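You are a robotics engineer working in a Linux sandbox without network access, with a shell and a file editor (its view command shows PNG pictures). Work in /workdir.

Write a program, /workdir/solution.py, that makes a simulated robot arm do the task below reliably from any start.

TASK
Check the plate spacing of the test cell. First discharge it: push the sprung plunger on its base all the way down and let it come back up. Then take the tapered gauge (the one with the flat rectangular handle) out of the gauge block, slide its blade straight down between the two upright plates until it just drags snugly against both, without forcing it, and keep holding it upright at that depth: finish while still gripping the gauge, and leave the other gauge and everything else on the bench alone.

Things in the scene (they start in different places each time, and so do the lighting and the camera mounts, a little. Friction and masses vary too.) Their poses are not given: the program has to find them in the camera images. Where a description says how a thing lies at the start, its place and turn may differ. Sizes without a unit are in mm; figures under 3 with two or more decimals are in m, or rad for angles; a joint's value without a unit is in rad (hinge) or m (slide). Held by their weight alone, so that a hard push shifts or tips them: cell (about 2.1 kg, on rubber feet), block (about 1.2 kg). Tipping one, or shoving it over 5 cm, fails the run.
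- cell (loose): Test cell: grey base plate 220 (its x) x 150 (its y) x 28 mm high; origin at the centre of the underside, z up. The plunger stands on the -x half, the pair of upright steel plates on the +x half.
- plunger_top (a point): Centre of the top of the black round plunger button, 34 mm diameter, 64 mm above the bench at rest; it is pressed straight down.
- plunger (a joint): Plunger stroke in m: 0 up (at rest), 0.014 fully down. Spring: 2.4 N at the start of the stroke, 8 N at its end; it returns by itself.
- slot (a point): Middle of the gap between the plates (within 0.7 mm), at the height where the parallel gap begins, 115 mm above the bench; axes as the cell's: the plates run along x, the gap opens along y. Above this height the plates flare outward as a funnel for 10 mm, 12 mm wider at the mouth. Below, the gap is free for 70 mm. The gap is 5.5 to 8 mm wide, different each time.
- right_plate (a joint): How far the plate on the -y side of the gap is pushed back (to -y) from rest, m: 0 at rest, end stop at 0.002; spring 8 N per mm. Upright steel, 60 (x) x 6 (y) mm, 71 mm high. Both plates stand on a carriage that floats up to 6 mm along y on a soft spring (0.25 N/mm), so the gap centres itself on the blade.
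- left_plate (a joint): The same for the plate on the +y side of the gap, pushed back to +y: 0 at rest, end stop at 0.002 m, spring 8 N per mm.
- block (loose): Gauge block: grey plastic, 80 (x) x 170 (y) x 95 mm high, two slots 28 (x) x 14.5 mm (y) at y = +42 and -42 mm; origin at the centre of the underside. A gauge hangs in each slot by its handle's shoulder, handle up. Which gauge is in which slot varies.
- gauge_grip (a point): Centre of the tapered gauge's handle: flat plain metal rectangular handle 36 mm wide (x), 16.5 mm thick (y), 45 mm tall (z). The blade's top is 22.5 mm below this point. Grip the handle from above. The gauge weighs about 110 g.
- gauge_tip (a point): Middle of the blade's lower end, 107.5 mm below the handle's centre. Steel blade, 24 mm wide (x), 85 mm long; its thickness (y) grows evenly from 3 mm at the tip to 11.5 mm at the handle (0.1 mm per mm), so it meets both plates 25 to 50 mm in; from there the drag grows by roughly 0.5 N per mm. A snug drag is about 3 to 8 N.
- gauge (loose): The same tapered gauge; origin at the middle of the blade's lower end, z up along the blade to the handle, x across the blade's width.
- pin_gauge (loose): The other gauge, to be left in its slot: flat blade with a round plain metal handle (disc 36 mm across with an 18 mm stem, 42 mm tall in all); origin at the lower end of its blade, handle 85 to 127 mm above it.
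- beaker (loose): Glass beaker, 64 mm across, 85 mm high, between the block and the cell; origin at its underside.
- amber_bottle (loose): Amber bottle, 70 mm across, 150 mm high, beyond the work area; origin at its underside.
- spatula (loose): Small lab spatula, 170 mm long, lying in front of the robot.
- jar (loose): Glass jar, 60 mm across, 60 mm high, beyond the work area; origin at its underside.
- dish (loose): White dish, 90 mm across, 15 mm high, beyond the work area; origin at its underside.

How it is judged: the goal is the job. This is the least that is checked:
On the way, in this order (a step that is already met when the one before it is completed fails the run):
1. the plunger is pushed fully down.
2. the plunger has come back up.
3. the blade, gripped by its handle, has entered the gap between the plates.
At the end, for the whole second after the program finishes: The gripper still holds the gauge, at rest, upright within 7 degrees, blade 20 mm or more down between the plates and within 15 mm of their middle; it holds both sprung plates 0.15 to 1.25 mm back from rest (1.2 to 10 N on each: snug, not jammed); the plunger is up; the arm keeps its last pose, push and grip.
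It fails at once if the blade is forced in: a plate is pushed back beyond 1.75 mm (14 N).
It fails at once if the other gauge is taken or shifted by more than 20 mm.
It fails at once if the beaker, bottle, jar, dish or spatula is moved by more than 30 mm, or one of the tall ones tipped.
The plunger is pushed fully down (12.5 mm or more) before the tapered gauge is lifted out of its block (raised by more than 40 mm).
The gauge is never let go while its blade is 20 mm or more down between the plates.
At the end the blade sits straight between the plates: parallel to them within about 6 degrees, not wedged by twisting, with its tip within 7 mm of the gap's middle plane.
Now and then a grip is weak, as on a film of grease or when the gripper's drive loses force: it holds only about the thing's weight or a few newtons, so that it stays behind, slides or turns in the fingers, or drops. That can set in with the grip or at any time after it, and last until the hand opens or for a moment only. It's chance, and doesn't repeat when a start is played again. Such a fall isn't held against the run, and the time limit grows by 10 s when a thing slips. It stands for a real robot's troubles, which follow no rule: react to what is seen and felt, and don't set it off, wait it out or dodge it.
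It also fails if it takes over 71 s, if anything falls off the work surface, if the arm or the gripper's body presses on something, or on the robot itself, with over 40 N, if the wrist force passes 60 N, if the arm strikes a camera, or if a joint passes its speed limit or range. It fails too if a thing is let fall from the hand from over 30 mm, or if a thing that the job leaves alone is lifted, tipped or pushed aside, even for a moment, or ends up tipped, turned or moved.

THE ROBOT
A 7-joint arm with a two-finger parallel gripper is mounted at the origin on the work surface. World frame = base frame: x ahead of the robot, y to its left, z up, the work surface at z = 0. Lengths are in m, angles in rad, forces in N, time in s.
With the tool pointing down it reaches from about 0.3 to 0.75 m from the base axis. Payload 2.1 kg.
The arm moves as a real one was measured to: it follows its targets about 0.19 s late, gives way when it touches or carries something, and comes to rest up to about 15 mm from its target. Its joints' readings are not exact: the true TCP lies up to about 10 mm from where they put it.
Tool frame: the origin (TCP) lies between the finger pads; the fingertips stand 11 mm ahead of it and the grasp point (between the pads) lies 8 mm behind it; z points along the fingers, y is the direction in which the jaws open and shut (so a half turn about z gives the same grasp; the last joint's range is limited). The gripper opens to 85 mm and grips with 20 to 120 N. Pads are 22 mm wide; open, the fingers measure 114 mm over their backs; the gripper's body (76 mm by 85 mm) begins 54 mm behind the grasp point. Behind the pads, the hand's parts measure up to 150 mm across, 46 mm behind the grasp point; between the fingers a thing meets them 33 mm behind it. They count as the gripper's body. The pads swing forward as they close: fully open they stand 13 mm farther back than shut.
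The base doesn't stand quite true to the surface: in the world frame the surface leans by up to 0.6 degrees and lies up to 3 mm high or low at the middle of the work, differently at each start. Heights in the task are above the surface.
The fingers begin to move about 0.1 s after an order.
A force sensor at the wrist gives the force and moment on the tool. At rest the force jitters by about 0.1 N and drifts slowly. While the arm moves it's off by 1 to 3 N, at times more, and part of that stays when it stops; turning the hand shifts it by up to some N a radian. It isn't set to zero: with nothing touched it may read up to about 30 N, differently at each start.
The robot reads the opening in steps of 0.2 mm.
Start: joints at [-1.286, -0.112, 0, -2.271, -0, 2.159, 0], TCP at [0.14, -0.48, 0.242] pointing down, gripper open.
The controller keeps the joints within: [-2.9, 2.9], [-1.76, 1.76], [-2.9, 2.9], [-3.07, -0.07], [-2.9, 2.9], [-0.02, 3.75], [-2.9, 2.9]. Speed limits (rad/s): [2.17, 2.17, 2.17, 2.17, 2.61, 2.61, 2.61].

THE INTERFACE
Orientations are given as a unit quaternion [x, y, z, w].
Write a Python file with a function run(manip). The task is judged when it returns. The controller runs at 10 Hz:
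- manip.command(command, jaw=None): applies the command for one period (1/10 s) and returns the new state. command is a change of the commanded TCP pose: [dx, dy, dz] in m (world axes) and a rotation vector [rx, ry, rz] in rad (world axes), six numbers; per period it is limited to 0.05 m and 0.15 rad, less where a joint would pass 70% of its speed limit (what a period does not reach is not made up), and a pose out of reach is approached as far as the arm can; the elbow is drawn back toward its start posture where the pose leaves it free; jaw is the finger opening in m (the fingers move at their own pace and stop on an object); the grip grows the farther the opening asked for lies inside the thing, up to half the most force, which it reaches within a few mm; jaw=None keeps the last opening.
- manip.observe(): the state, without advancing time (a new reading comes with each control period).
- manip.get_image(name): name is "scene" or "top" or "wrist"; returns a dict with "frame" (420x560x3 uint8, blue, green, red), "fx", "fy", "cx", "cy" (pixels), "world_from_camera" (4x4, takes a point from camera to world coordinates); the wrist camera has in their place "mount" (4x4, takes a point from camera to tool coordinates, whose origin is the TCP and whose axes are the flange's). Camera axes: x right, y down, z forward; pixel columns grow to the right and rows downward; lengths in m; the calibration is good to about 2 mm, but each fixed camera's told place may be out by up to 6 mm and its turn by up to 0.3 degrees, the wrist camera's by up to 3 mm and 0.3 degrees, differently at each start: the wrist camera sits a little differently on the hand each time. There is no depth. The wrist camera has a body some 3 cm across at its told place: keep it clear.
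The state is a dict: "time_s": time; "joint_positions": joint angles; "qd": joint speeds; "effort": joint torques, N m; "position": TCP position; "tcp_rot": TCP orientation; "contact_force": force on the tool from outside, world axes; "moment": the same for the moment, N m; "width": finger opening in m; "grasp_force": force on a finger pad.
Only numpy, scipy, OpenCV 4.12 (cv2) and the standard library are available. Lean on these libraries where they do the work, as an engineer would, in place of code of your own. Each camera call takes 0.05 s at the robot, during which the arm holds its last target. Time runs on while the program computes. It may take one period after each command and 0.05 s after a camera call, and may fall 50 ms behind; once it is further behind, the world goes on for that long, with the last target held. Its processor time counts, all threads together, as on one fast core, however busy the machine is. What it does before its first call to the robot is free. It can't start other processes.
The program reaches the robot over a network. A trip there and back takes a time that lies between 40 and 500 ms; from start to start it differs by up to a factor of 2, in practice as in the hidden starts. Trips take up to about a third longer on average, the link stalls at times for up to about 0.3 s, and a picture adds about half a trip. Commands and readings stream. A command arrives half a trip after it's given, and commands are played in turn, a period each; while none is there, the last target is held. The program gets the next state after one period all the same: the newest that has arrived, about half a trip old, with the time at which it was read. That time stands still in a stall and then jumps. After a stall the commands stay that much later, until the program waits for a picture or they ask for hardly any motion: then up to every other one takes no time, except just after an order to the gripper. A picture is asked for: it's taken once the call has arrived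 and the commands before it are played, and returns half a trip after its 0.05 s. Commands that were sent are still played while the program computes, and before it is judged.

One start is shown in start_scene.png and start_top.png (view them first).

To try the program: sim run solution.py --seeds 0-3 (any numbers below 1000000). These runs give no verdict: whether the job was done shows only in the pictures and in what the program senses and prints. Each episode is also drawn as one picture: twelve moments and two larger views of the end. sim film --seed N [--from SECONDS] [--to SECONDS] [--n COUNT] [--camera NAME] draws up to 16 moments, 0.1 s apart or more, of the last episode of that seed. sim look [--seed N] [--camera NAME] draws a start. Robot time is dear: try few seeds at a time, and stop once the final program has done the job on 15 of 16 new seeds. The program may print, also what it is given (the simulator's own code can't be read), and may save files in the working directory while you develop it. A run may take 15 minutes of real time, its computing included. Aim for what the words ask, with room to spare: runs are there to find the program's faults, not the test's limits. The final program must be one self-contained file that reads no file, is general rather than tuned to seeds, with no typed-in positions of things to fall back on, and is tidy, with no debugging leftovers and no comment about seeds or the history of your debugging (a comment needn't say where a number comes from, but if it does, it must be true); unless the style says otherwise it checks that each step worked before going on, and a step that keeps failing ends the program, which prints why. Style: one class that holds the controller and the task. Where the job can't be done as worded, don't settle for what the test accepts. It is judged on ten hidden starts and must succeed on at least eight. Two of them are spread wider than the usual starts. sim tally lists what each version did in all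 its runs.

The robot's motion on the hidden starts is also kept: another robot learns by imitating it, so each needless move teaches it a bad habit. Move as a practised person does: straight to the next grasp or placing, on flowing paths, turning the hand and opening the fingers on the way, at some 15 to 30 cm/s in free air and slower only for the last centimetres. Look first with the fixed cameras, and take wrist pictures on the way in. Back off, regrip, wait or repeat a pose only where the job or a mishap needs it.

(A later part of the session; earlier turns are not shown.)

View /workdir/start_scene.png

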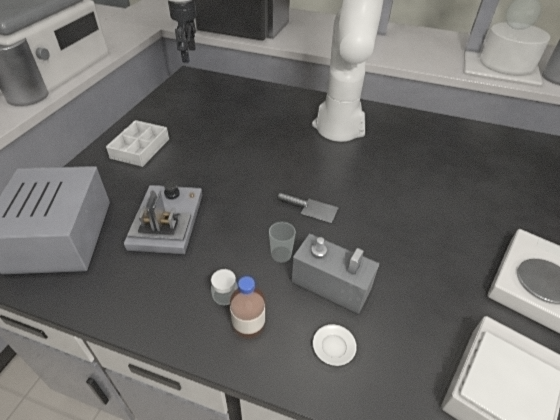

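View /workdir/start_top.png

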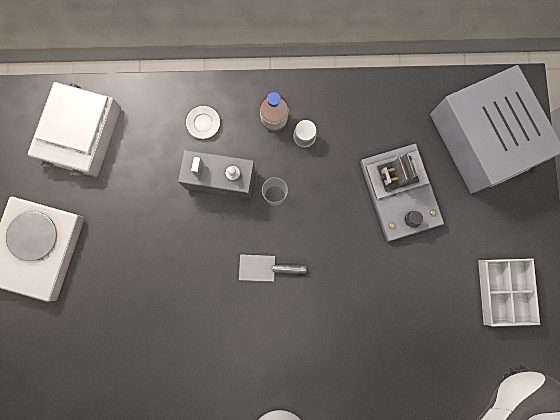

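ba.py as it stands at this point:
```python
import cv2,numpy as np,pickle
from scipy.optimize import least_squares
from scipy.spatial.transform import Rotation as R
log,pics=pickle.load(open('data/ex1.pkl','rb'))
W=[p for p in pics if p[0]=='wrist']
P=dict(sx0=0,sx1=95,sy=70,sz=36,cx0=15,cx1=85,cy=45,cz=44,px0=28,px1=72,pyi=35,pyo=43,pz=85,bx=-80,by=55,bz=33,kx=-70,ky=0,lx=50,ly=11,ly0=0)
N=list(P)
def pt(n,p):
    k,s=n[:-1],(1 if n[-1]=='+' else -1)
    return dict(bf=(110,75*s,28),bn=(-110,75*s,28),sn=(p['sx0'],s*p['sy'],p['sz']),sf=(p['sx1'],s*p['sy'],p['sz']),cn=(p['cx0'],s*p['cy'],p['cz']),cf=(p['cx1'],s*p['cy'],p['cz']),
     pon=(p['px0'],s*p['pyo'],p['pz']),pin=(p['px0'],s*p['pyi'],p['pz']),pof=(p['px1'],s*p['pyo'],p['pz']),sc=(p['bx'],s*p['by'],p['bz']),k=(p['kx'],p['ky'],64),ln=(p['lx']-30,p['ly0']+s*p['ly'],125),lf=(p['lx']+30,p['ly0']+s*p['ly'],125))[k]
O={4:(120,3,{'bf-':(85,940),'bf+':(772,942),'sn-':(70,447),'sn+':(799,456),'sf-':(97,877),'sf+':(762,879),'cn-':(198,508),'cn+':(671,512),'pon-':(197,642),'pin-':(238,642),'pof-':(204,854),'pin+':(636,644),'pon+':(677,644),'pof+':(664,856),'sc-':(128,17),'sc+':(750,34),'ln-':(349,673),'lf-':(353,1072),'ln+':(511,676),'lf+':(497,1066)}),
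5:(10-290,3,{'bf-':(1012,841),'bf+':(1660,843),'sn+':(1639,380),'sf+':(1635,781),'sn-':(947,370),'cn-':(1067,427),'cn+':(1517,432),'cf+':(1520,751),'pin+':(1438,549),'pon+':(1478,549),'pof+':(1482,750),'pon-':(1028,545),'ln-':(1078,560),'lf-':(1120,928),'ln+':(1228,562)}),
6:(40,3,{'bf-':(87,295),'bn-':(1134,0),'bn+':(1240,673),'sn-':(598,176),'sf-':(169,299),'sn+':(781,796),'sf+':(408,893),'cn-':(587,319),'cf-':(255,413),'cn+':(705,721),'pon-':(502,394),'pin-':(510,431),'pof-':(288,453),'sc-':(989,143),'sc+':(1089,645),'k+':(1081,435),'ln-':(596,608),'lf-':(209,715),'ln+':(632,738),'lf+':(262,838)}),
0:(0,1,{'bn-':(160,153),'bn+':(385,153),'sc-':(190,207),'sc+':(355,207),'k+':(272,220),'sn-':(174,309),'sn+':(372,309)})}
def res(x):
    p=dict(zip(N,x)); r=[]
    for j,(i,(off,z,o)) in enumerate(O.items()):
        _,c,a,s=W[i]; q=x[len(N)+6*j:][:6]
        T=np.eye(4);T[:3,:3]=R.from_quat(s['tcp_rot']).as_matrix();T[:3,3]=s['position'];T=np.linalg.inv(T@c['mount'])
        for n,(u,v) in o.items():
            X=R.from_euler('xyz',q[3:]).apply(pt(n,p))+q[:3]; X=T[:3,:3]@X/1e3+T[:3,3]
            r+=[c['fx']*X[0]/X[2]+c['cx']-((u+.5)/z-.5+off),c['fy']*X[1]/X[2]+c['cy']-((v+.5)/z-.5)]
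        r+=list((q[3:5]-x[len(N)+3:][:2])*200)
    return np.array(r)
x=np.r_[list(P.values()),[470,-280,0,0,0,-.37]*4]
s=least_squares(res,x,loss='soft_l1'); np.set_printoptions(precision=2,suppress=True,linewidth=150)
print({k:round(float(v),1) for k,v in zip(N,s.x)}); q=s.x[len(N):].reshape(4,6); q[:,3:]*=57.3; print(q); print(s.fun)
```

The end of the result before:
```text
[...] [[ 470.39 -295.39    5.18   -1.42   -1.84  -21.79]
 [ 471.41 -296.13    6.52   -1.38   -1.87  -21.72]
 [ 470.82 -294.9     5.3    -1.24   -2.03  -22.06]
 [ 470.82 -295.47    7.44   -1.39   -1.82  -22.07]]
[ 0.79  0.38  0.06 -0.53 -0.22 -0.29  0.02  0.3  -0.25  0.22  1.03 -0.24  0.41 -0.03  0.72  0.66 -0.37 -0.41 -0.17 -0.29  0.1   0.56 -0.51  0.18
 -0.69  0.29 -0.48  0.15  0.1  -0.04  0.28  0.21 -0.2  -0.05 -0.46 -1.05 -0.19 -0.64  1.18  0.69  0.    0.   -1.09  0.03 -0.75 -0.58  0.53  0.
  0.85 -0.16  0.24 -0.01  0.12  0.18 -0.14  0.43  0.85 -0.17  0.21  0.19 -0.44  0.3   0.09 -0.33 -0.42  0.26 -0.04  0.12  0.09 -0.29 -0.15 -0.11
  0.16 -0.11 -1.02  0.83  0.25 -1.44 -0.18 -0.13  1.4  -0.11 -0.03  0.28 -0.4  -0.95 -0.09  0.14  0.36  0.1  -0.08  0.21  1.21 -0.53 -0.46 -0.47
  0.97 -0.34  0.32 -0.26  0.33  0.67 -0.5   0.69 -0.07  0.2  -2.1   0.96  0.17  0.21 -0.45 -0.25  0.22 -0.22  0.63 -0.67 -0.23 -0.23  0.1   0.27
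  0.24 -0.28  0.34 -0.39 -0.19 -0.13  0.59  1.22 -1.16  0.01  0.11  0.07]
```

```bash
cd /workdir; sed -e "s/ly0=0)/ly0=0,k1=0,f=1,lh=30)/" -e "s/p\['lx'\]-30/p['lx']-p['lh']/; s/p\['lx'\]+30/p['lx']+p['lh']/" -e "s/^            r+=\[c\['fx'\]/            X[:2]*=p['f']*(1+p['k1']*(X[0]**2+X[1]**2)\/X[2]**2)\n            r+=[c['fx']/" -e "s/round(float(v),1)/round(float(v),3)/" -e "s/    return np.array(r)/    return np.array(r+[(p['f']-1)*FW,(p['lh']-30)])/" ba.py > ba2.py; for w in 1000 1; do (echo "FW=$w"; cat ba2.py) | python3 -; done
```

```text
{'sx0': 1.076, 'sx1': 90.56, 'sy': 69.913, 'sz': 36.821, 'cx0': 11.412, 'cx1': 80.728, 'cy': 44.782, 'cz': 42.908, 'px0': 27.058, 'px1': 66.095, 'pyi': 33.288, 'pyo': 40.211, 'pz': 77.528, 'bx': -74.868, 'by': 55.43, 'bz': 34.914, 'kx': -74.615, 'ky': -0.888, 'lx': 47.114, 'ly': 10.75, 'ly0': -1.317, 'k1': -0.028, 'f': 1.0, 'lh': 30.076}
[[ 469.92 -295.36    6.46   -1.6    -1.54  -21.82]
 [ 470.72 -295.71    8.81   -1.63   -1.54  -21.84]
 [ 470.52 -295.52    6.71   -1.47   -1.85  -22.09]
 [ 470.43 -295.49    7.64   -1.56   -1.54  -22.12]]
[ 0.72  0.28 -0.19 -0.76 -0.6  -0.2   0.22  0.3  -0.4   0.24  0.93 -0.33  0.21 -0.02  0.76  0.61 -0.44 -0.37 -0.15 -0.26  0.15  0.54 -0.31  0.15
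 -0.41  0.26 -0.35  0.04  0.2   0.2   0.27  0.39 -0.31 -0.18 -0.43 -0.87 -0.06 -0.79  1.18  0.84  0.    0.   -0.78 -0.17 -0.75 -0.3   0.61 -0.2
  0.63  0.07  0.43  0.1   0.16  0.14 -0.29  0.25  0.53 -0.12  0.11  0.13 -0.42  0.25  0.03 -0.19 -0.2   0.21 -0.1  -0.03  0.34  0.08 -0.32 -0.26
 -0.1   0.01 -0.71  0.89  0.03 -1.06 -0.26 -0.13  1.29 -0.22  0.22  0.51 -0.45 -0.76 -0.2  -0.02  0.14 -0.03 -0.04  0.19  1.   -0.59 -0.58 -0.45
  0.86 -0.26  0.34 -0.17  0.58  0.54 -0.24  0.68  0.06  0.14 -1.9   0.96 -0.01  0.2  -0.2  -0.14  0.07 -0.32  0.47 -1.05 -0.28 -0.28  0.14  0.28
  0.2  -0.34  0.35 -0.44 -0.15  0.03  0.74  1.23 -1.5  -0.04  0.13 -0.01  0.04  0.08]
{'sx0': 1.126, 'sx1': 90.664, 'sy': 69.99, 'sz': 36.586, 'cx0': 11.464, 'cx1': 80.856, 'cy': 44.848, 'cz': 42.655, 'px0': 27.118, 'px1': 66.265, 'pyi': 33.396, 'pyo': 40.335, 'pz': 77.335, 'bx': -74.916, 'by': 55.469, 'bz': 34.845, 'kx': -74.712, 'ky': -0.919, 'lx': 47.264, 'ly': 10.813, 'ly0': -1.37, 'k1': -0.027, 'f': 1.013, 'lh': 30.233}
[[ 470.87 -295.66    3.13   -1.59   -1.49  -21.81]
 [ 471.78 -296.13    5.28   -1.51   -1.52  -21.8 ]
 [ 471.18 -294.54    3.12   -1.5    -1.8   -22.08]
 [ 471.57 -295.93    3.75   -1.55   -1.49  -22.12]]
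[ 0.59  0.3  -0.05 -0.7  -0.57 -0.19  0.23  0.29 -0.48  0.19  1.03 -0.36  0.23 -0.03  0.77  0.59 -0.4  -0.37 -0.13 -0.26  0.14  0.53 -0.28  0.15
 -0.39  0.25 -0.3   0.05  0.25  0.29  0.26  0.41 -0.36 -0.18 -0.51 -0.91 -0.13 -0.79  1.13  0.81  0.    0.   -1.07 -0.18 -0.83 -0.27  0.5  -0.3
  0.62  0.04  0.39  0.11  0.1   0.13 -0.39  0.18  0.48 -0.15  0.12  0.11 -0.41  0.23  0.05 -0.17 -0.19  0.22  0.03  0.01  0.36  0.17 -0.19 -0.23
  0.26 -0.1  -0.67  0.94 -0.03 -0.98 -0.03 -0.11  1.18 -0.16  0.24  0.49 -0.53 -0.77 -0.35 -0.02  0.04 -0.04 -0.08  0.15  0.91 -0.63 -0.6  -0.41
  0.83 -0.24  0.35 -0.15  0.54  0.58 -0.11  0.68  0.02  0.18 -1.84  0.91  0.05  0.13 -0.16 -0.17  0.08 -0.35  0.29 -1.08 -0.26 -0.2   0.15  0.34
  0.18 -0.37  0.39 -0.48 -0.19 -0.03  0.67  1.22 -1.4  -0.04  0.12  0.02  0.01  0.23]
```

```bash
cd /workdir; cat > vis.py <<'E'
import itertools

import cv2
import numpy as np
from scipy.optimize import least_squares
from scipy.spatial import ConvexHull
from scipy.spatial.transform import Rotation

MM = 1e-3


def pose(position=(0, 0, 0), rotvec=(0, 0, 0)):
    """4x4 transform from a position and a rotation vector."""
    T = np.eye(4)
    T[:3, :3] = cv2.Rodrigues(np.asarray(rotvec, float))[0]
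    T[:3, 3] = position
    return T


def apply(T, points):
    return points @ T[:3, :3].T + T[:3, 3]


def solid(bottom, top, upright_edges=True):
    """Convex solid between two rings of corners in mm: (face planes, edges), in m."""
    bottom, top = np.array(bottom) * MM, np.array(top) * MM
    edges = [(ring[i - 1], ring[i]) for ring in (bottom, top) for i in range(len(ring))]
    if upright_edges:
        edges += zip(bottom, top)
    return np.unique(ConvexHull(np.vstack([bottom, top])).equations.round(7), axis=0), edges


def rectangle(x, y, z):
    return [(x[0], y[0], z), (x[1], y[0], z), (x[1], y[1], z), (x[0], y[1], z)]


def box(x, y, z):
    return solid(rectangle(x, y, z[0]), rectangle(x, y, z[1]))


def cylinder(x, y, radius, z, sides=16):
    turn = np.arange(sides) * 2 * np.pi / sides
    rings = [[(x + radius * np.cos(a), y + radius * np.sin(a), h) for a in turn] for h in z]
    return solid(*rings, upright_edges=False)


def model(solids, spacing, plain=()):
    """Points along the solids' edges, with their directions. `plain` solids only hide things."""
    points, tangents = [], []
    for a, b in itertools.chain(*(edges for _, edges in solids)):
        length = np.linalg.norm(b - a)
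        n = max(1, round(length / (spacing * MM)))
        points += [a + (b - a) * (i + 0.5) / n for i in range(n)]
        tangents += [(b - a) / length] * n
    return dict(points=np.array(points), tangents=np.array(tangents), hulls=[p for p, _ in (*solids, *plain)])


def hidden(points, eye, hulls):
    """Which points have one of the convex hulls between them and the eye."""
    out = np.zeros(len(points), bool)
    for planes in hulls:
        height = planes[:, :3] @ points.T + planes[:, 3:] + 0.1 * MM
        slope = planes[:, :3] @ (eye - points).T
        t = -height / np.where(np.abs(slope) < 1e-9, 1e-9, slope)
        entry = np.where(slope <= -1e-9, t, 0).max(0)
        leave = np.where(slope > -1e-9, t, 1).min(0)
        out |= np.maximum(entry, 0) < np.minimum(leave, 1)
    return out


CELL = model([box((-110, 110), (-75, 75), (0, 28)), box((1, 91), (-70, 70), (28, 36)),
              box((11, 81), (-45, 45), (36, 43)), cylinder(-75, 0, 17, (63.9, 64)),
              *(cylinder(-75, y, 6, (34.9, 35), 8) for y in (-55, 55)),
              *(box((26, 66), (33.4 * s, 40.3 * s), (43, 77)) for s in (-1, 1)),
              *(box((16, 76), (3.4 * s, 9.4 * s), (43, 115)) for s in (-1, 1))], 7,
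             plain=[*(solid(rectangle((16, 76), (3.4 * s, 9.4 * s), 115.5), rectangle((16, 76), (9.4 * s, 12 * s), 125)) for s in (-1, 1)),
                    cylinder(-75, 0, 19, (28, 50), 8)])
BLOCK_SOLID = box((-40, 40), (-85, 85), (0, 95))
PIN = [cylinder(0, -42, 18, (95, 103)), cylinder(0, -42, 9, (103, 137), 8)]
BLOCK = model([BLOCK_SOLID, box((-18, 18), (42 - 8.25, 42 + 8.25), (95, 140)), *PIN], 6)


def make_view(image, camera_pose):
    grey = cv2.GaussianBlur(cv2.cvtColor(image["frame"], cv2.COLOR_BGR2GRAY).astype(np.float32), (0, 0), 0.8)
    grey = 40 * np.log(grey + 40)
    gradient = np.dstack([cv2.Sobel(grey, -1, 1, 0), cv2.Sobel(grey, -1, 0, 1)]) / 8
    return dict(frame=image["frame"], gradient=gradient, grey=grey, eye=camera_pose[:3, 3], from_world=np.linalg.inv(camera_pose),
                focal=np.array([image["fx"], image["fy"]]), centre=np.array([image["cx"], image["cy"]]), covers=[])


def project(view, points):
    p = apply(view["from_world"], points)
    return p[..., :2] / np.maximum(p[..., 2:], 0.01) * view["focal"] + view["centre"]


def sample(picture, pixels):
    return cv2.remap(picture, pixels.astype(np.float32), None, cv2.INTER_LINEAR)


def outline(view, shape, T):
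    """The visible edge points of a shape at pose T: model points, pixels and edge normals."""
    seen = ~hidden(shape["points"], apply(np.linalg.inv(T), view["eye"]), shape["hulls"])
    points, tangents = shape["points"][seen], shape["tangents"][seen]
    world = apply(T, points)
    pixels = project(view, world)
    along = project(view, apply(T, points + tangents * MM)) - pixels
    seen = np.all((pixels > 3) & (pixels < np.array(view["grey"].shape[::-1]) - 4), 1)
    for cover_pose, hulls in view["covers"]:
        inverse = np.linalg.inv(cover_pose)
        seen &= ~hidden(apply(inverse, world), apply(inverse, view["eye"]), hulls)
    normals = along[:, ::-1] * (1, -1) / (np.linalg.norm(along, axis=1, keepdims=True) + 1e-9)
    return points[seen], pixels[seen], normals[seen]


def edginess(gradient, normals):
    """0 to 1: how clearly there is an edge with this normal."""
    across = np.abs(gradient[..., 0] * normals[..., 0] + gradient[..., 1] * normals[..., 1])
    along = np.abs(gradient[..., 0] * normals[..., 1] - gradient[..., 1] * normals[..., 0])
    g = np.maximum(across - along, 0)
    return g / (g + 1.0)


def score(views, shape, T):
    total = []
    for view in views:
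        _, pixels, normals = outline(view, shape, T)
        total.append(edginess(sample(view["gradient"], pixels[None])[0], normals).mean() if len(pixels) > 8 else 0)
    return float(np.mean(total))


def slide(view, shape, T, reach, step):
    """Shift T along its own x and y to where its edges lie best on the picture's."""
    points, pixels, normals = outline(view, shape, T)
    if len(points) < 8: return T
    rate = np.stack([project(view, apply(T, points + d * MM)) - pixels for d in np.eye(3)[:2]]) / MM
    ticks = np.arange(-reach, reach + step / 2, step)
    shifts = np.array(list(itertools.product(ticks, ticks)))
    blur = cv2.GaussianBlur(view["gradient"], (0, 0), max(0.5, 0.4 * step * np.abs(rate).max(0).mean()))
    match = edginess(sample(blur, pixels + np.tensordot(shifts, rate, 1)), normals).mean(1)
    return T @ pose((*shifts[match.argmax()], 0))


def fit(view, shape, prior, spread, start=None, reaches=(5, 3, 2)):
    """Pull a shape's edges onto the picture's. `spread`: how far the pose may be off `prior`, in its own axes."""
    spread = np.asarray(spread)
    T = prior if start is None else start
    offset = np.linalg.inv(prior) @ T
    x = np.r_[offset[:3, 3], Rotation.from_matrix(offset[:3, :3]).as_rotvec()]
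    for reach in reaches:
        points, pixels, normals = outline(view, shape, T)
        if len(points) < 8: break
        steps = np.arange(-reach, reach + 0.1, 0.25)
        gradient = sample(view["gradient"], pixels[:, None] + steps[:, None] * normals[:, None])
        strength = edginess(gradient, normals[:, None])
        peak = np.zeros_like(strength)
        inner = strength[:, 1:-1]
        peak[:, 1:-1] = inner * (inner >= strength[:, :-2]) * (inner >= strength[:, 2:])
        best = (peak * np.exp(-0.5 * (steps / reach) ** 2)).argmax(1)
        weight = peak[np.arange(len(best)), best]
        found = pixels + steps[best, None] * normals

        def residual(x):
            error = project(view, apply(prior @ pose(x[:3], x[3:]), points)) - found
            return (error * normals).sum(1)
        def full(x):
            r = residual(x)
            return np.r_[weight * r / np.sqrt(1 + np.abs(r) / (0.2*reach)), x / spread]

        x = least_squares(full, x, x_scale=spread, method="lm", max_nfev=35, xtol=1e-3, ftol=1e-3).x
        T = prior @ pose(x[:3], x[3:])
    return T


def rectangles(view, half, height, count):
    """Poses at which a level rectangle of these half sizes is best outlined in the picture."""
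    cell = 3 * MM
    xs, ys = np.arange(0.10, 0.95, cell), np.arange(-0.65, 0.65, cell)
    grid = np.stack([*np.meshgrid(xs, ys, indexing="ij"), np.full((len(xs), len(ys)), height)], -1)
    plan = sample(view["grey"], project(view, grid))
    gradient = np.dstack([cv2.Sobel(plan, -1, 0, 1), cv2.Sobel(plan, -1, 1, 0)]) / 8
    yaws = np.radians(np.arange(-90, 90, 3))
    axes = np.c_[np.cos(yaws), np.sin(yaws)].astype(np.float32)
    edges = [edginess(gradient, a) for a in axes]
    rim = int(np.hypot(*half) / cell) + 1
    rows, cols = len(xs) - 2 * rim, len(ys) - 2 * rim
    match = np.ones((len(yaws), rows, cols), np.float32)
    for k, u in enumerate(axes):
        v = np.array([-u[1], u[0]])
        for edge, out, along in ((edges[k], u * half[0], v * half[1]),
                                 (edges[k - len(yaws) // 2], v * half[1], u * half[0])):
            for sign in (-1, 1):
                spots = np.rint((sign * out + np.linspace(-0.9, 0.9, 9)[:, None] * along) / cell).astype(int) + rim
                match[k] *= 0.5 + sum(edge[i:i + rows, j:j + cols] for i, j in spots)
    best, found = match.max(0), []
    for _ in range(count):
        i, j = np.unravel_index(best.argmax(), best.shape)
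        found.append(pose((xs[i + rim], ys[j + rim], 0), (0, 0, yaws[match[:, i, j].argmax()])))
        cv2.circle(best, (int(j), int(i)), 4, 0, -1)
    return found

FLAT = (10 * MM, 10 * MM, 1 * MM, 0.002, 0.002, 0.1)
def locate(top, scene, shape, half, height):
    results = []
    for T in rectangles(top, half, height, 4):
        for turn in (0, np.pi):
            A = fit(top, shape, T @ pose(rotvec=(0, 0, turn)), FLAT, reaches=(2,))
            B = slide(scene, shape, A, 12 * MM, 2 * MM)
            results.append((score([top], shape, A) , score([scene], shape, B), A))
    return sorted(results, key=lambda r: -r[0]-r[1])
E
cat > t1.py <<'E'
from vis import *
import pickle,time
def draw(view,shape,T,z=3,half=60,col=(0,0,255)):
    _,px,n=outline(view,shape,T); im=cv2.resize(view['frame'],None,fx=z,fy=z,interpolation=cv2.INTER_CUBIC)
    for p in px: cv2.circle(im,tuple(np.rint((p+.5)*z-.5).astype(int)),1,col,-1)
    if half is None: return im
    return cv2.getRectSubPix(im,(2*half*z,2*half*z),tuple(px.mean(0)*z))
if __name__=='__main__':
  ims=[]
  for i in range(24):
    d=pickle.load(open(f'data/s{i}.pkl','rb')); top,sc=[make_view(d[n],d[n]['world_from_camera']) for n in('top','scene')]
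    for shape,half,h in((CELL,(.11,.075),.028),(BLOCK,(.04,.085),.095)):
        t=time.process_time(); r=locate(top,sc,shape,half,h); T=r[0][2]
        print(i,'%.2fs'%(time.process_time()-t),T[:3,3].round(3),round(np.degrees(np.arctan2(T[1,0],T[0,0]))),[(round(a,2),round(b,2),int(1e3*np.linalg.norm(U[:2,3]-T[:2,3]))) for a,b,U in r[:5]])
        ims.append(draw(top,shape,T,2,55))
  cv2.imwrite('m.png',np.vstack([np.hstack(ims[8*i:8*i+8]) for i in range(6)]))
E
OMP_NUM_THREADS=1 python3 t1.py
```

View /workdir/m.png

```text
0 0.15s [ 0.469 -0.284  0.   ] -21 [(0.66, 0.53, 0), (0.46, 0.55, 18), (0.43, 0.48, 13), (0.42, 0.47, 12), (0.41, 0.36, 18)]
0 0.12s [0.562 0.358 0.   ] -174 [(0.7, 0.42, 0), (0.58, 0.41, 0), (0.31, 0.42, 15), (0.33, 0.39, 15), (0.4, 0.31, 18)]
1 0.13s [ 0.529  0.287 -0.   ] 21 [(0.72, 0.63, 0), (0.41, 0.62, 21), (0.4, 0.46, 13), (0.42, 0.37, 11), (0.38, 0.38, 1)]
1 0.12s [ 0.496 -0.092  0.   ] 3 [(0.57, 0.61, 0), (0.55, 0.48, 0), (0.28, 0.25, 466), (0.28, 0.24, 466), (0.23, 0.22, 444)]
2 0.16s [ 0.481 -0.335  0.   ] -18 [(0.6, 0.56, 0), (0.44, 0.55, 12), (0.47, 0.48, 12), (0.38, 0.34, 0), (0.37, 0.34, 29)]
2 0.13s [0.613 0.208 0.   ] -24 [(0.69, 0.63, 0), (0.6, 0.52, 0), (0.48, 0.33, 22), (0.44, 0.31, 22), (0.25, 0.29, 770)]
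3 0.14s [0.601 0.118 0.   ] 3 [(0.68, 0.66, 0), (0.49, 0.55, 18), (0.44, 0.54, 12), (0.44, 0.32, 18), (0.38, 0.38, 0)]
3 0.13s [ 0.604 -0.269  0.   ] 177 [(0.69, 0.69, 0), (0.6, 0.6, 0), (0.36, 0.36, 364), (0.37, 0.34, 364), (0.3, 0.2, 367)]
4 0.15s [ 0.598 -0.146  0.   ] -21 [(0.68, 0.54, 0), (0.42, 0.51, 16), (0.42, 0.46, 12), (0.33, 0.31, 0), (0.34, 0.3, 16)]
4 0.13s [ 0.526  0.136 -0.   ] -36 [(0.63, 0.64, 0), (0.58, 0.58, 0), (0.48, 0.65, 12), (0.5, 0.59, 12), (0.33, 0.45, 25)]
5 0.15s [0.505 0.151 0.   ] -9 [(0.69, 0.58, 0), (0.43, 0.58, 12), (0.47, 0.53, 12), (0.42, 0.42, 20), (0.37, 0.4, 0)]
5 0.13s [ 0.538 -0.125  0.   ] 165 [(0.67, 0.66, 0), (0.59, 0.54, 0), (0.34, 0.39, 255), (0.35, 0.36, 255), (0.27, 0.2, 435)]
6 0.15s [ 0.55 -0.26  0.  ] -6 [(0.66, 0.58, 0), (0.44, 0.58, 12), (0.42, 0.41, 18), (0.4, 0.34, 18), (0.37, 0.35, 0)]
6 0.13s [0.532 0.301 0.   ] -3 [(0.65, 0.71, 0), (0.59, 0.59, 0), (0.36, 0.33, 18), (0.35, 0.3, 18), (0.24, 0.26, 867)]
7 0.15s [0.538 0.259 0.   ] -12 [(0.73, 0.6, 0), (0.48, 0.59, 18), (0.44, 0.53, 12), (0.47, 0.49, 12), (0.4, 0.36, 18)]
7 0.13s [ 0.604 -0.134 -0.   ] -177 [(0.66, 0.64, 0), (0.54, 0.54, 0), (0.3, 0.3, 491), (0.3, 0.29, 491), (0.27, 0.2, 467)]
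8 0.14s [ 0.502 -0.197 -0.   ] 12 [(0.7, 0.58, 0), (0.48, 0.58, 12), (0.49, 0.43, 18), (0.39, 0.38, 0), (0.4, 0.34, 18)]
8 0.13s [0.559 0.211 0.   ] -174 [(0.67, 0.59, 0), (0.6, 0.48, 0), (0.37, 0.32, 780), (0.35, 0.32, 780), (0.33, 0.28, 785)]
9 0.14s [0.505 0.286 0.   ] 12 [(0.66, 0.62, 0), (0.47, 0.61, 18), (0.47, 0.44, 18), (0.42, 0.39, 18), (0.41, 0.4, 0)]
9 0.12s [ 0.7   -0.179  0.   ] 18 [(0.67, 0.62, 0), (0.59, 0.52, 0), (0.32, 0.29, 475), (0.31, 0.26, 475), (0.28, 0.22, 481)]
10 0.14s [ 0.565 -0.218  0.   ] -15 [(0.67, 0.55, 0), (0.45, 0.54, 12), (0.42, 0.45, 12), (0.42, 0.42, 18), (0.39, 0.31, 18)]
10 0.12s [ 0.544  0.175 -0.   ] 18 [(0.66, 0.61, 0), (0.59, 0.51, 0), (0.37, 0.61, 12), (0.37, 0.5, 12), (0.32, 0.32, 740)]
11 0.14s [ 0.409 -0.305  0.   ] -21 [(0.63, 0.56, 0), (0.44, 0.51, 12), (0.46, 0.39, 18), (0.39, 0.38, 0), (0.4, 0.31, 18)]
11 0.12s [ 0.604  0.31  -0.   ] -24 [(0.75, 0.64, 0), (0.65, 0.5, 0), (0.46, 0.34, 20), (0.46, 0.33, 22), (0.47, 0.31, 22)]
12 0.14s [0.559 0.253 0.   ] -15 [(0.7, 0.62, 0), (0.46, 0.53, 12), (0.44, 0.52, 15), (0.38, 0.4, 0), (0.41, 0.36, 21)]
12 0.13s [ 0.607 -0.083 -0.   ] -177 [(0.69, 0.6, 0), (0.57, 0.5, 0), (0.43, 0.27, 526), (0.44, 0.26, 526), (0.42, 0.27, 517)]
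13 0.14s [0.571 0.28  0.   ] -12 [(0.64, 0.61, 0), (0.44, 0.49, 21), (0.4, 0.52, 12), (0.33, 0.36, 0), (0.23, 0.42, 321)]
13 0.13s [ 0.505 -0.164  0.   ] 168 [(0.62, 0.62, 0), (0.54, 0.54, 0), (0.31, 0.31, 412), (0.31, 0.31, 412), (0.24, 0.21, 391)]
14 0.14s [0.604 0.277 0.   ] 18 [(0.62, 0.56, 0), (0.47, 0.54, 12), (0.49, 0.47, 15), (0.39, 0.43, 20), (0.43, 0.33, 15)]
14 0.12s [ 0.625 -0.284  0.   ] -165 [(0.68, 0.65, 0), (0.58, 0.57, 0), (0.32, 0.27, 558), (0.34, 0.24, 383), (0.29, 0.25, 558)]
15 0.13s [ 0.502 -0.251 -0.   ] -21 [(0.63, 0.52, 0), (0.42, 0.38, 17), (0.36, 0.41, 12), (0.38, 0.33, 17), (0.35, 0.36, 0)]
15 0.12s [0.52  0.082 0.   ] -6 [(0.68, 0.6, 0), (0.58, 0.52, 0), (0.33, 0.3, 639), (0.31, 0.31, 639), (0.34, 0.28, 645)]
16 0.14s [0.445 0.259 0.   ] -9 [(0.65, 0.57, 0), (0.49, 0.58, 12), (0.44, 0.46, 12), (0.39, 0.36, 0), (0.29, 0.36, 12)]
16 0.12s [ 0.55  -0.185  0.   ] -138 [(0.64, 0.6, 0), (0.58, 0.5, 0), (0.42, 0.37, 23), (0.46, 0.31, 417), (0.45, 0.31, 417)]
17 0.14s [ 0.544 -0.236  0.   ] -6 [(0.68, 0.58, 0), (0.41, 0.49, 12), (0.41, 0.42, 12), (0.39, 0.34, 0), (0.33, 0.34, 12)]
17 0.13s [ 0.478  0.25  -0.   ] -168 [(0.6, 0.63, 0), (0.52, 0.54, 0), (0.29, 0.26, 795), (0.29, 0.26, 795), (0.27, 0.23, 769)]
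18 0.15s [0.529 0.166 0.   ] -18 [(0.66, 0.57, 0), (0.48, 0.56, 10), (0.42, 0.57, 16), (0.44, 0.52, 12), (0.36, 0.34, 0)]
18 0.13s [ 0.526 -0.155  0.   ] 15 [(0.6, 0.55, 0), (0.57, 0.44, 0), (0.39, 0.55, 12), (0.42, 0.44, 12), (0.28, 0.29, 425)]
19 0.15s [0.427 0.325 0.   ] -21 [(0.59, 0.62, 0), (0.49, 0.57, 12), (0.4, 0.6, 13), (0.42, 0.48, 18), (0.36, 0.39, 0)]
19 0.13s [ 0.448 -0.176  0.   ] -21 [(0.58, 0.59, 0), (0.56, 0.52, 0), (0.35, 0.38, 471), (0.41, 0.28, 366), (0.39, 0.28, 366)]
20 0.15s [ 0.587  0.085 -0.   ] 1 [(0.75, 0.63, 0), (0.41, 0.55, 13), (0.43, 0.48, 11), (0.37, 0.39, 0), (0.29, 0.38, 11)]
20 0.12s [ 0.448 -0.251 -0.   ] -156 [(0.66, 0.69, 0), (0.61, 0.56, 0), (0.3, 0.31, 315), (0.29, 0.31, 315), (0.3, 0.23, 285)]
21 0.14s [ 0.472 -0.173  0.   ] -18 [(0.64, 0.54, 0), (0.49, 0.54, 18), (0.47, 0.47, 12), (0.35, 0.41, 17), (0.4, 0.35, 18)]
21 0.12s [ 0.622  0.295 -0.   ] 156 [(0.68, 0.69, 0), (0.61, 0.58, 0), (0.36, 0.28, 39), (0.36, 0.25, 880), (0.36, 0.24, 39)]
22 0.14s [0.481 0.31  0.   ] 6 [(0.63, 0.59, 0), (0.49, 0.56, 20), (0.46, 0.51, 12), (0.41, 0.35, 20), (0.39, 0.36, 0)]
22 0.13s [ 0.664 -0.224  0.   ] 21 [(0.69, 0.65, 0), (0.61, 0.56, 0), (0.37, 0.59, 13), (0.38, 0.51, 13), (0.32, 0.3, 462)]
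23 0.14s [ 0.565 -0.26  -0.   ] -18 [(0.65, 0.57, 0), (0.45, 0.56, 20), (0.44, 0.46, 12), (0.4, 0.34, 20), (0.36, 0.34, 0)]
23 0.12s [0.559 0.331 0.   ] 3 [(0.61, 0.67, 0), (0.55, 0.57, 0), (0.41, 0.33, 18), (0.38, 0.31, 18), (0.33, 0.33, 903)]
```

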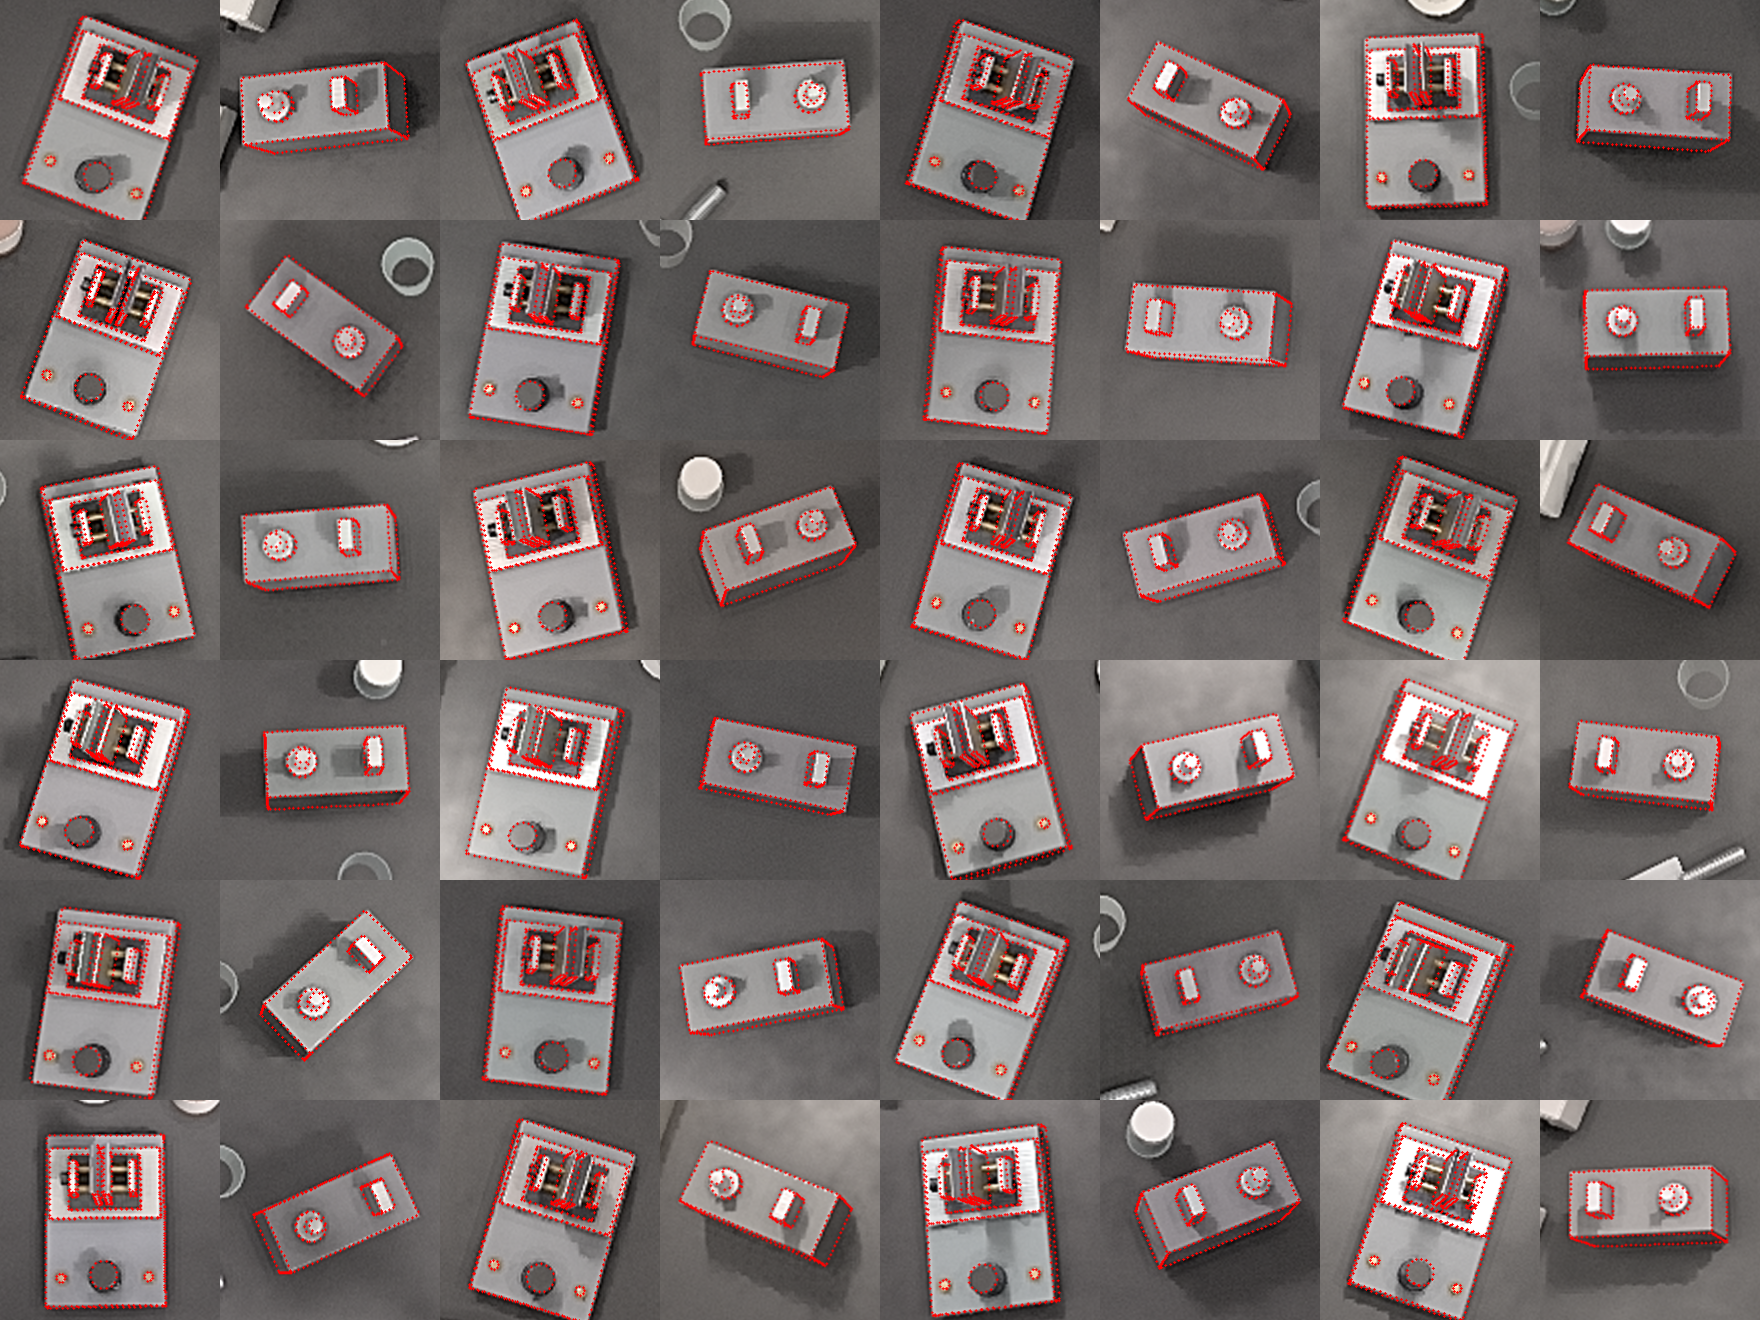

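```bash
cd /workdir; python3 - <<'E'
s=open('vis.py').read()
a=s.index('        found = pixels + steps[best'); b=s.index('    return T\n\n\ndef rectangles')
s=s[:a]+'''        nudged = [project(view, apply(prior @ pose(*np.split(x + d, 2)), points)) for d in np.diag(spread) * 0.01]
        rate = ((np.array(nudged) - pixels) * normals).sum(2).T / 0.01
        change = np.zeros(6)
        for _ in range(6):
            trust = weight / np.hypot(1, (rate @ change - steps[best]) / (0.25 * reach))
            change = np.linalg.lstsq(np.vstack([rate * trust[:, None], np.eye(6)]),
                                     np.r_[steps[best] * trust, -x / spread], rcond=None)[0]
        x = x + change * spread
        T = prior @ pose(x[:3], x[3:])
'''+s[b:]
s+='''
def hand(width):
    w = width / MM / 2
    return [box((-14, 14), (s * (w - 1), s * (w + 18)), (-60, 14))[0] for s in (-1, 1)] + \\
           [box((-22, 22), (s * (w + 3), s * (w + 60)), (-80, -26))[0] for s in (-1, 1)]
'''
open('vis.py','w').write(s)
E
cat > t2.py <<'E'
from t1 import *
np.set_printoptions(precision=2,suppress=True,linewidth=150)
log,pics=pickle.load(open('data/ex1.pkl','rb'))
W=[p for p in pics if p[0]=='wrist']; ims=[]
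def show(T): return np.r_[T[:3,3]*1e3,np.degrees(Rotation.from_matrix(T[:3,:3]).as_euler('xyz'))]
for i,(_,c,a,s) in enumerate(W):
    H=pose(s['position'],Rotation.from_quat(s['tcp_rot']).as_rotvec())
    t=time.process_time()
    v=make_view(c,H@c['mount']); v['covers']=[(H,hand(s['width']))]
    shape,T=(CELL,pose((.469,-.284,0),(0,0,np.radians(-21)))) if i<7 else (BLOCK,pose((.562,.358,0),(0,0,np.radians(-174))))
    A=slide(v,shape,T,.024,.003); B=fit(v,shape,T,(.01,.01,.005,.012,.012,.03),A,(8,5,3,2))
    print(i,show(A),show(B),score([v],shape,B),time.process_time()-t)
    ims.append(draw(v,shape,B,1,None))
cv2.imwrite('m.png',np.vstack([np.hstack(ims[3*i:3*i+3]) for i in range(3)]))
E
OMP_NUM_THREADS=1 python3 t2.py
```

View /workdir/m.png

```text
0 [ 471.38 -294.55    0.      0.      0.    -21.  ] [ 470.36 -295.08    8.32   -0.43   -1.24  -21.81] 0.6794403176231962 0.02053969499999997
1 [ 472.45 -291.75    0.      0.      0.    -21.  ] [ 471.21 -292.34    7.94   -0.47   -1.46  -21.8 ] 0.6595849598886052 0.01649795799999998
2 [ 472.45 -291.75    0.      0.      0.    -21.  ] [ 472.52 -291.65    3.12   -0.17   -0.97  -21.  ] 0.5445952572265338 0.015826881000000015
3 [ 470.3  -297.35    0.      0.      0.    -21.  ] [ 469.66 -297.24    7.11   -1.18   -0.81  -21.98] 0.733807806132973 0.020491751999999974
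4 [ 471.38 -294.55    0.      0.      0.    -21.  ] [ 470.24 -295.24    6.43   -0.82   -0.69  -21.78] 0.6733328975776077 0.021641356
5 [ 470.3  -297.35    0.      0.      0.    -21.  ] [ 471.31 -295.29    8.13   -0.53   -1.17  -21.89] 0.6823801202642431 0.02161817599999999
6 [ 472.45 -291.75    0.      0.      0.    -21.  ] [ 470.51 -295.39    7.02   -0.88   -1.48  -21.83] 0.7135909171796951 0.023984706000000022
7 [ 571.58  352.97    0.      0.      0.   -174.  ] [ 569.02  353.8    11.91    0.18    2.02 -173.43] 0.635129827358706 0.01490488000000001
8 [ 568.28  355.64    0.      0.      0.   -174.  ] [ 567.49  355.65   11.26    0.04    2.14 -173.46] 0.5517790713176034 0.014033025000000032
```

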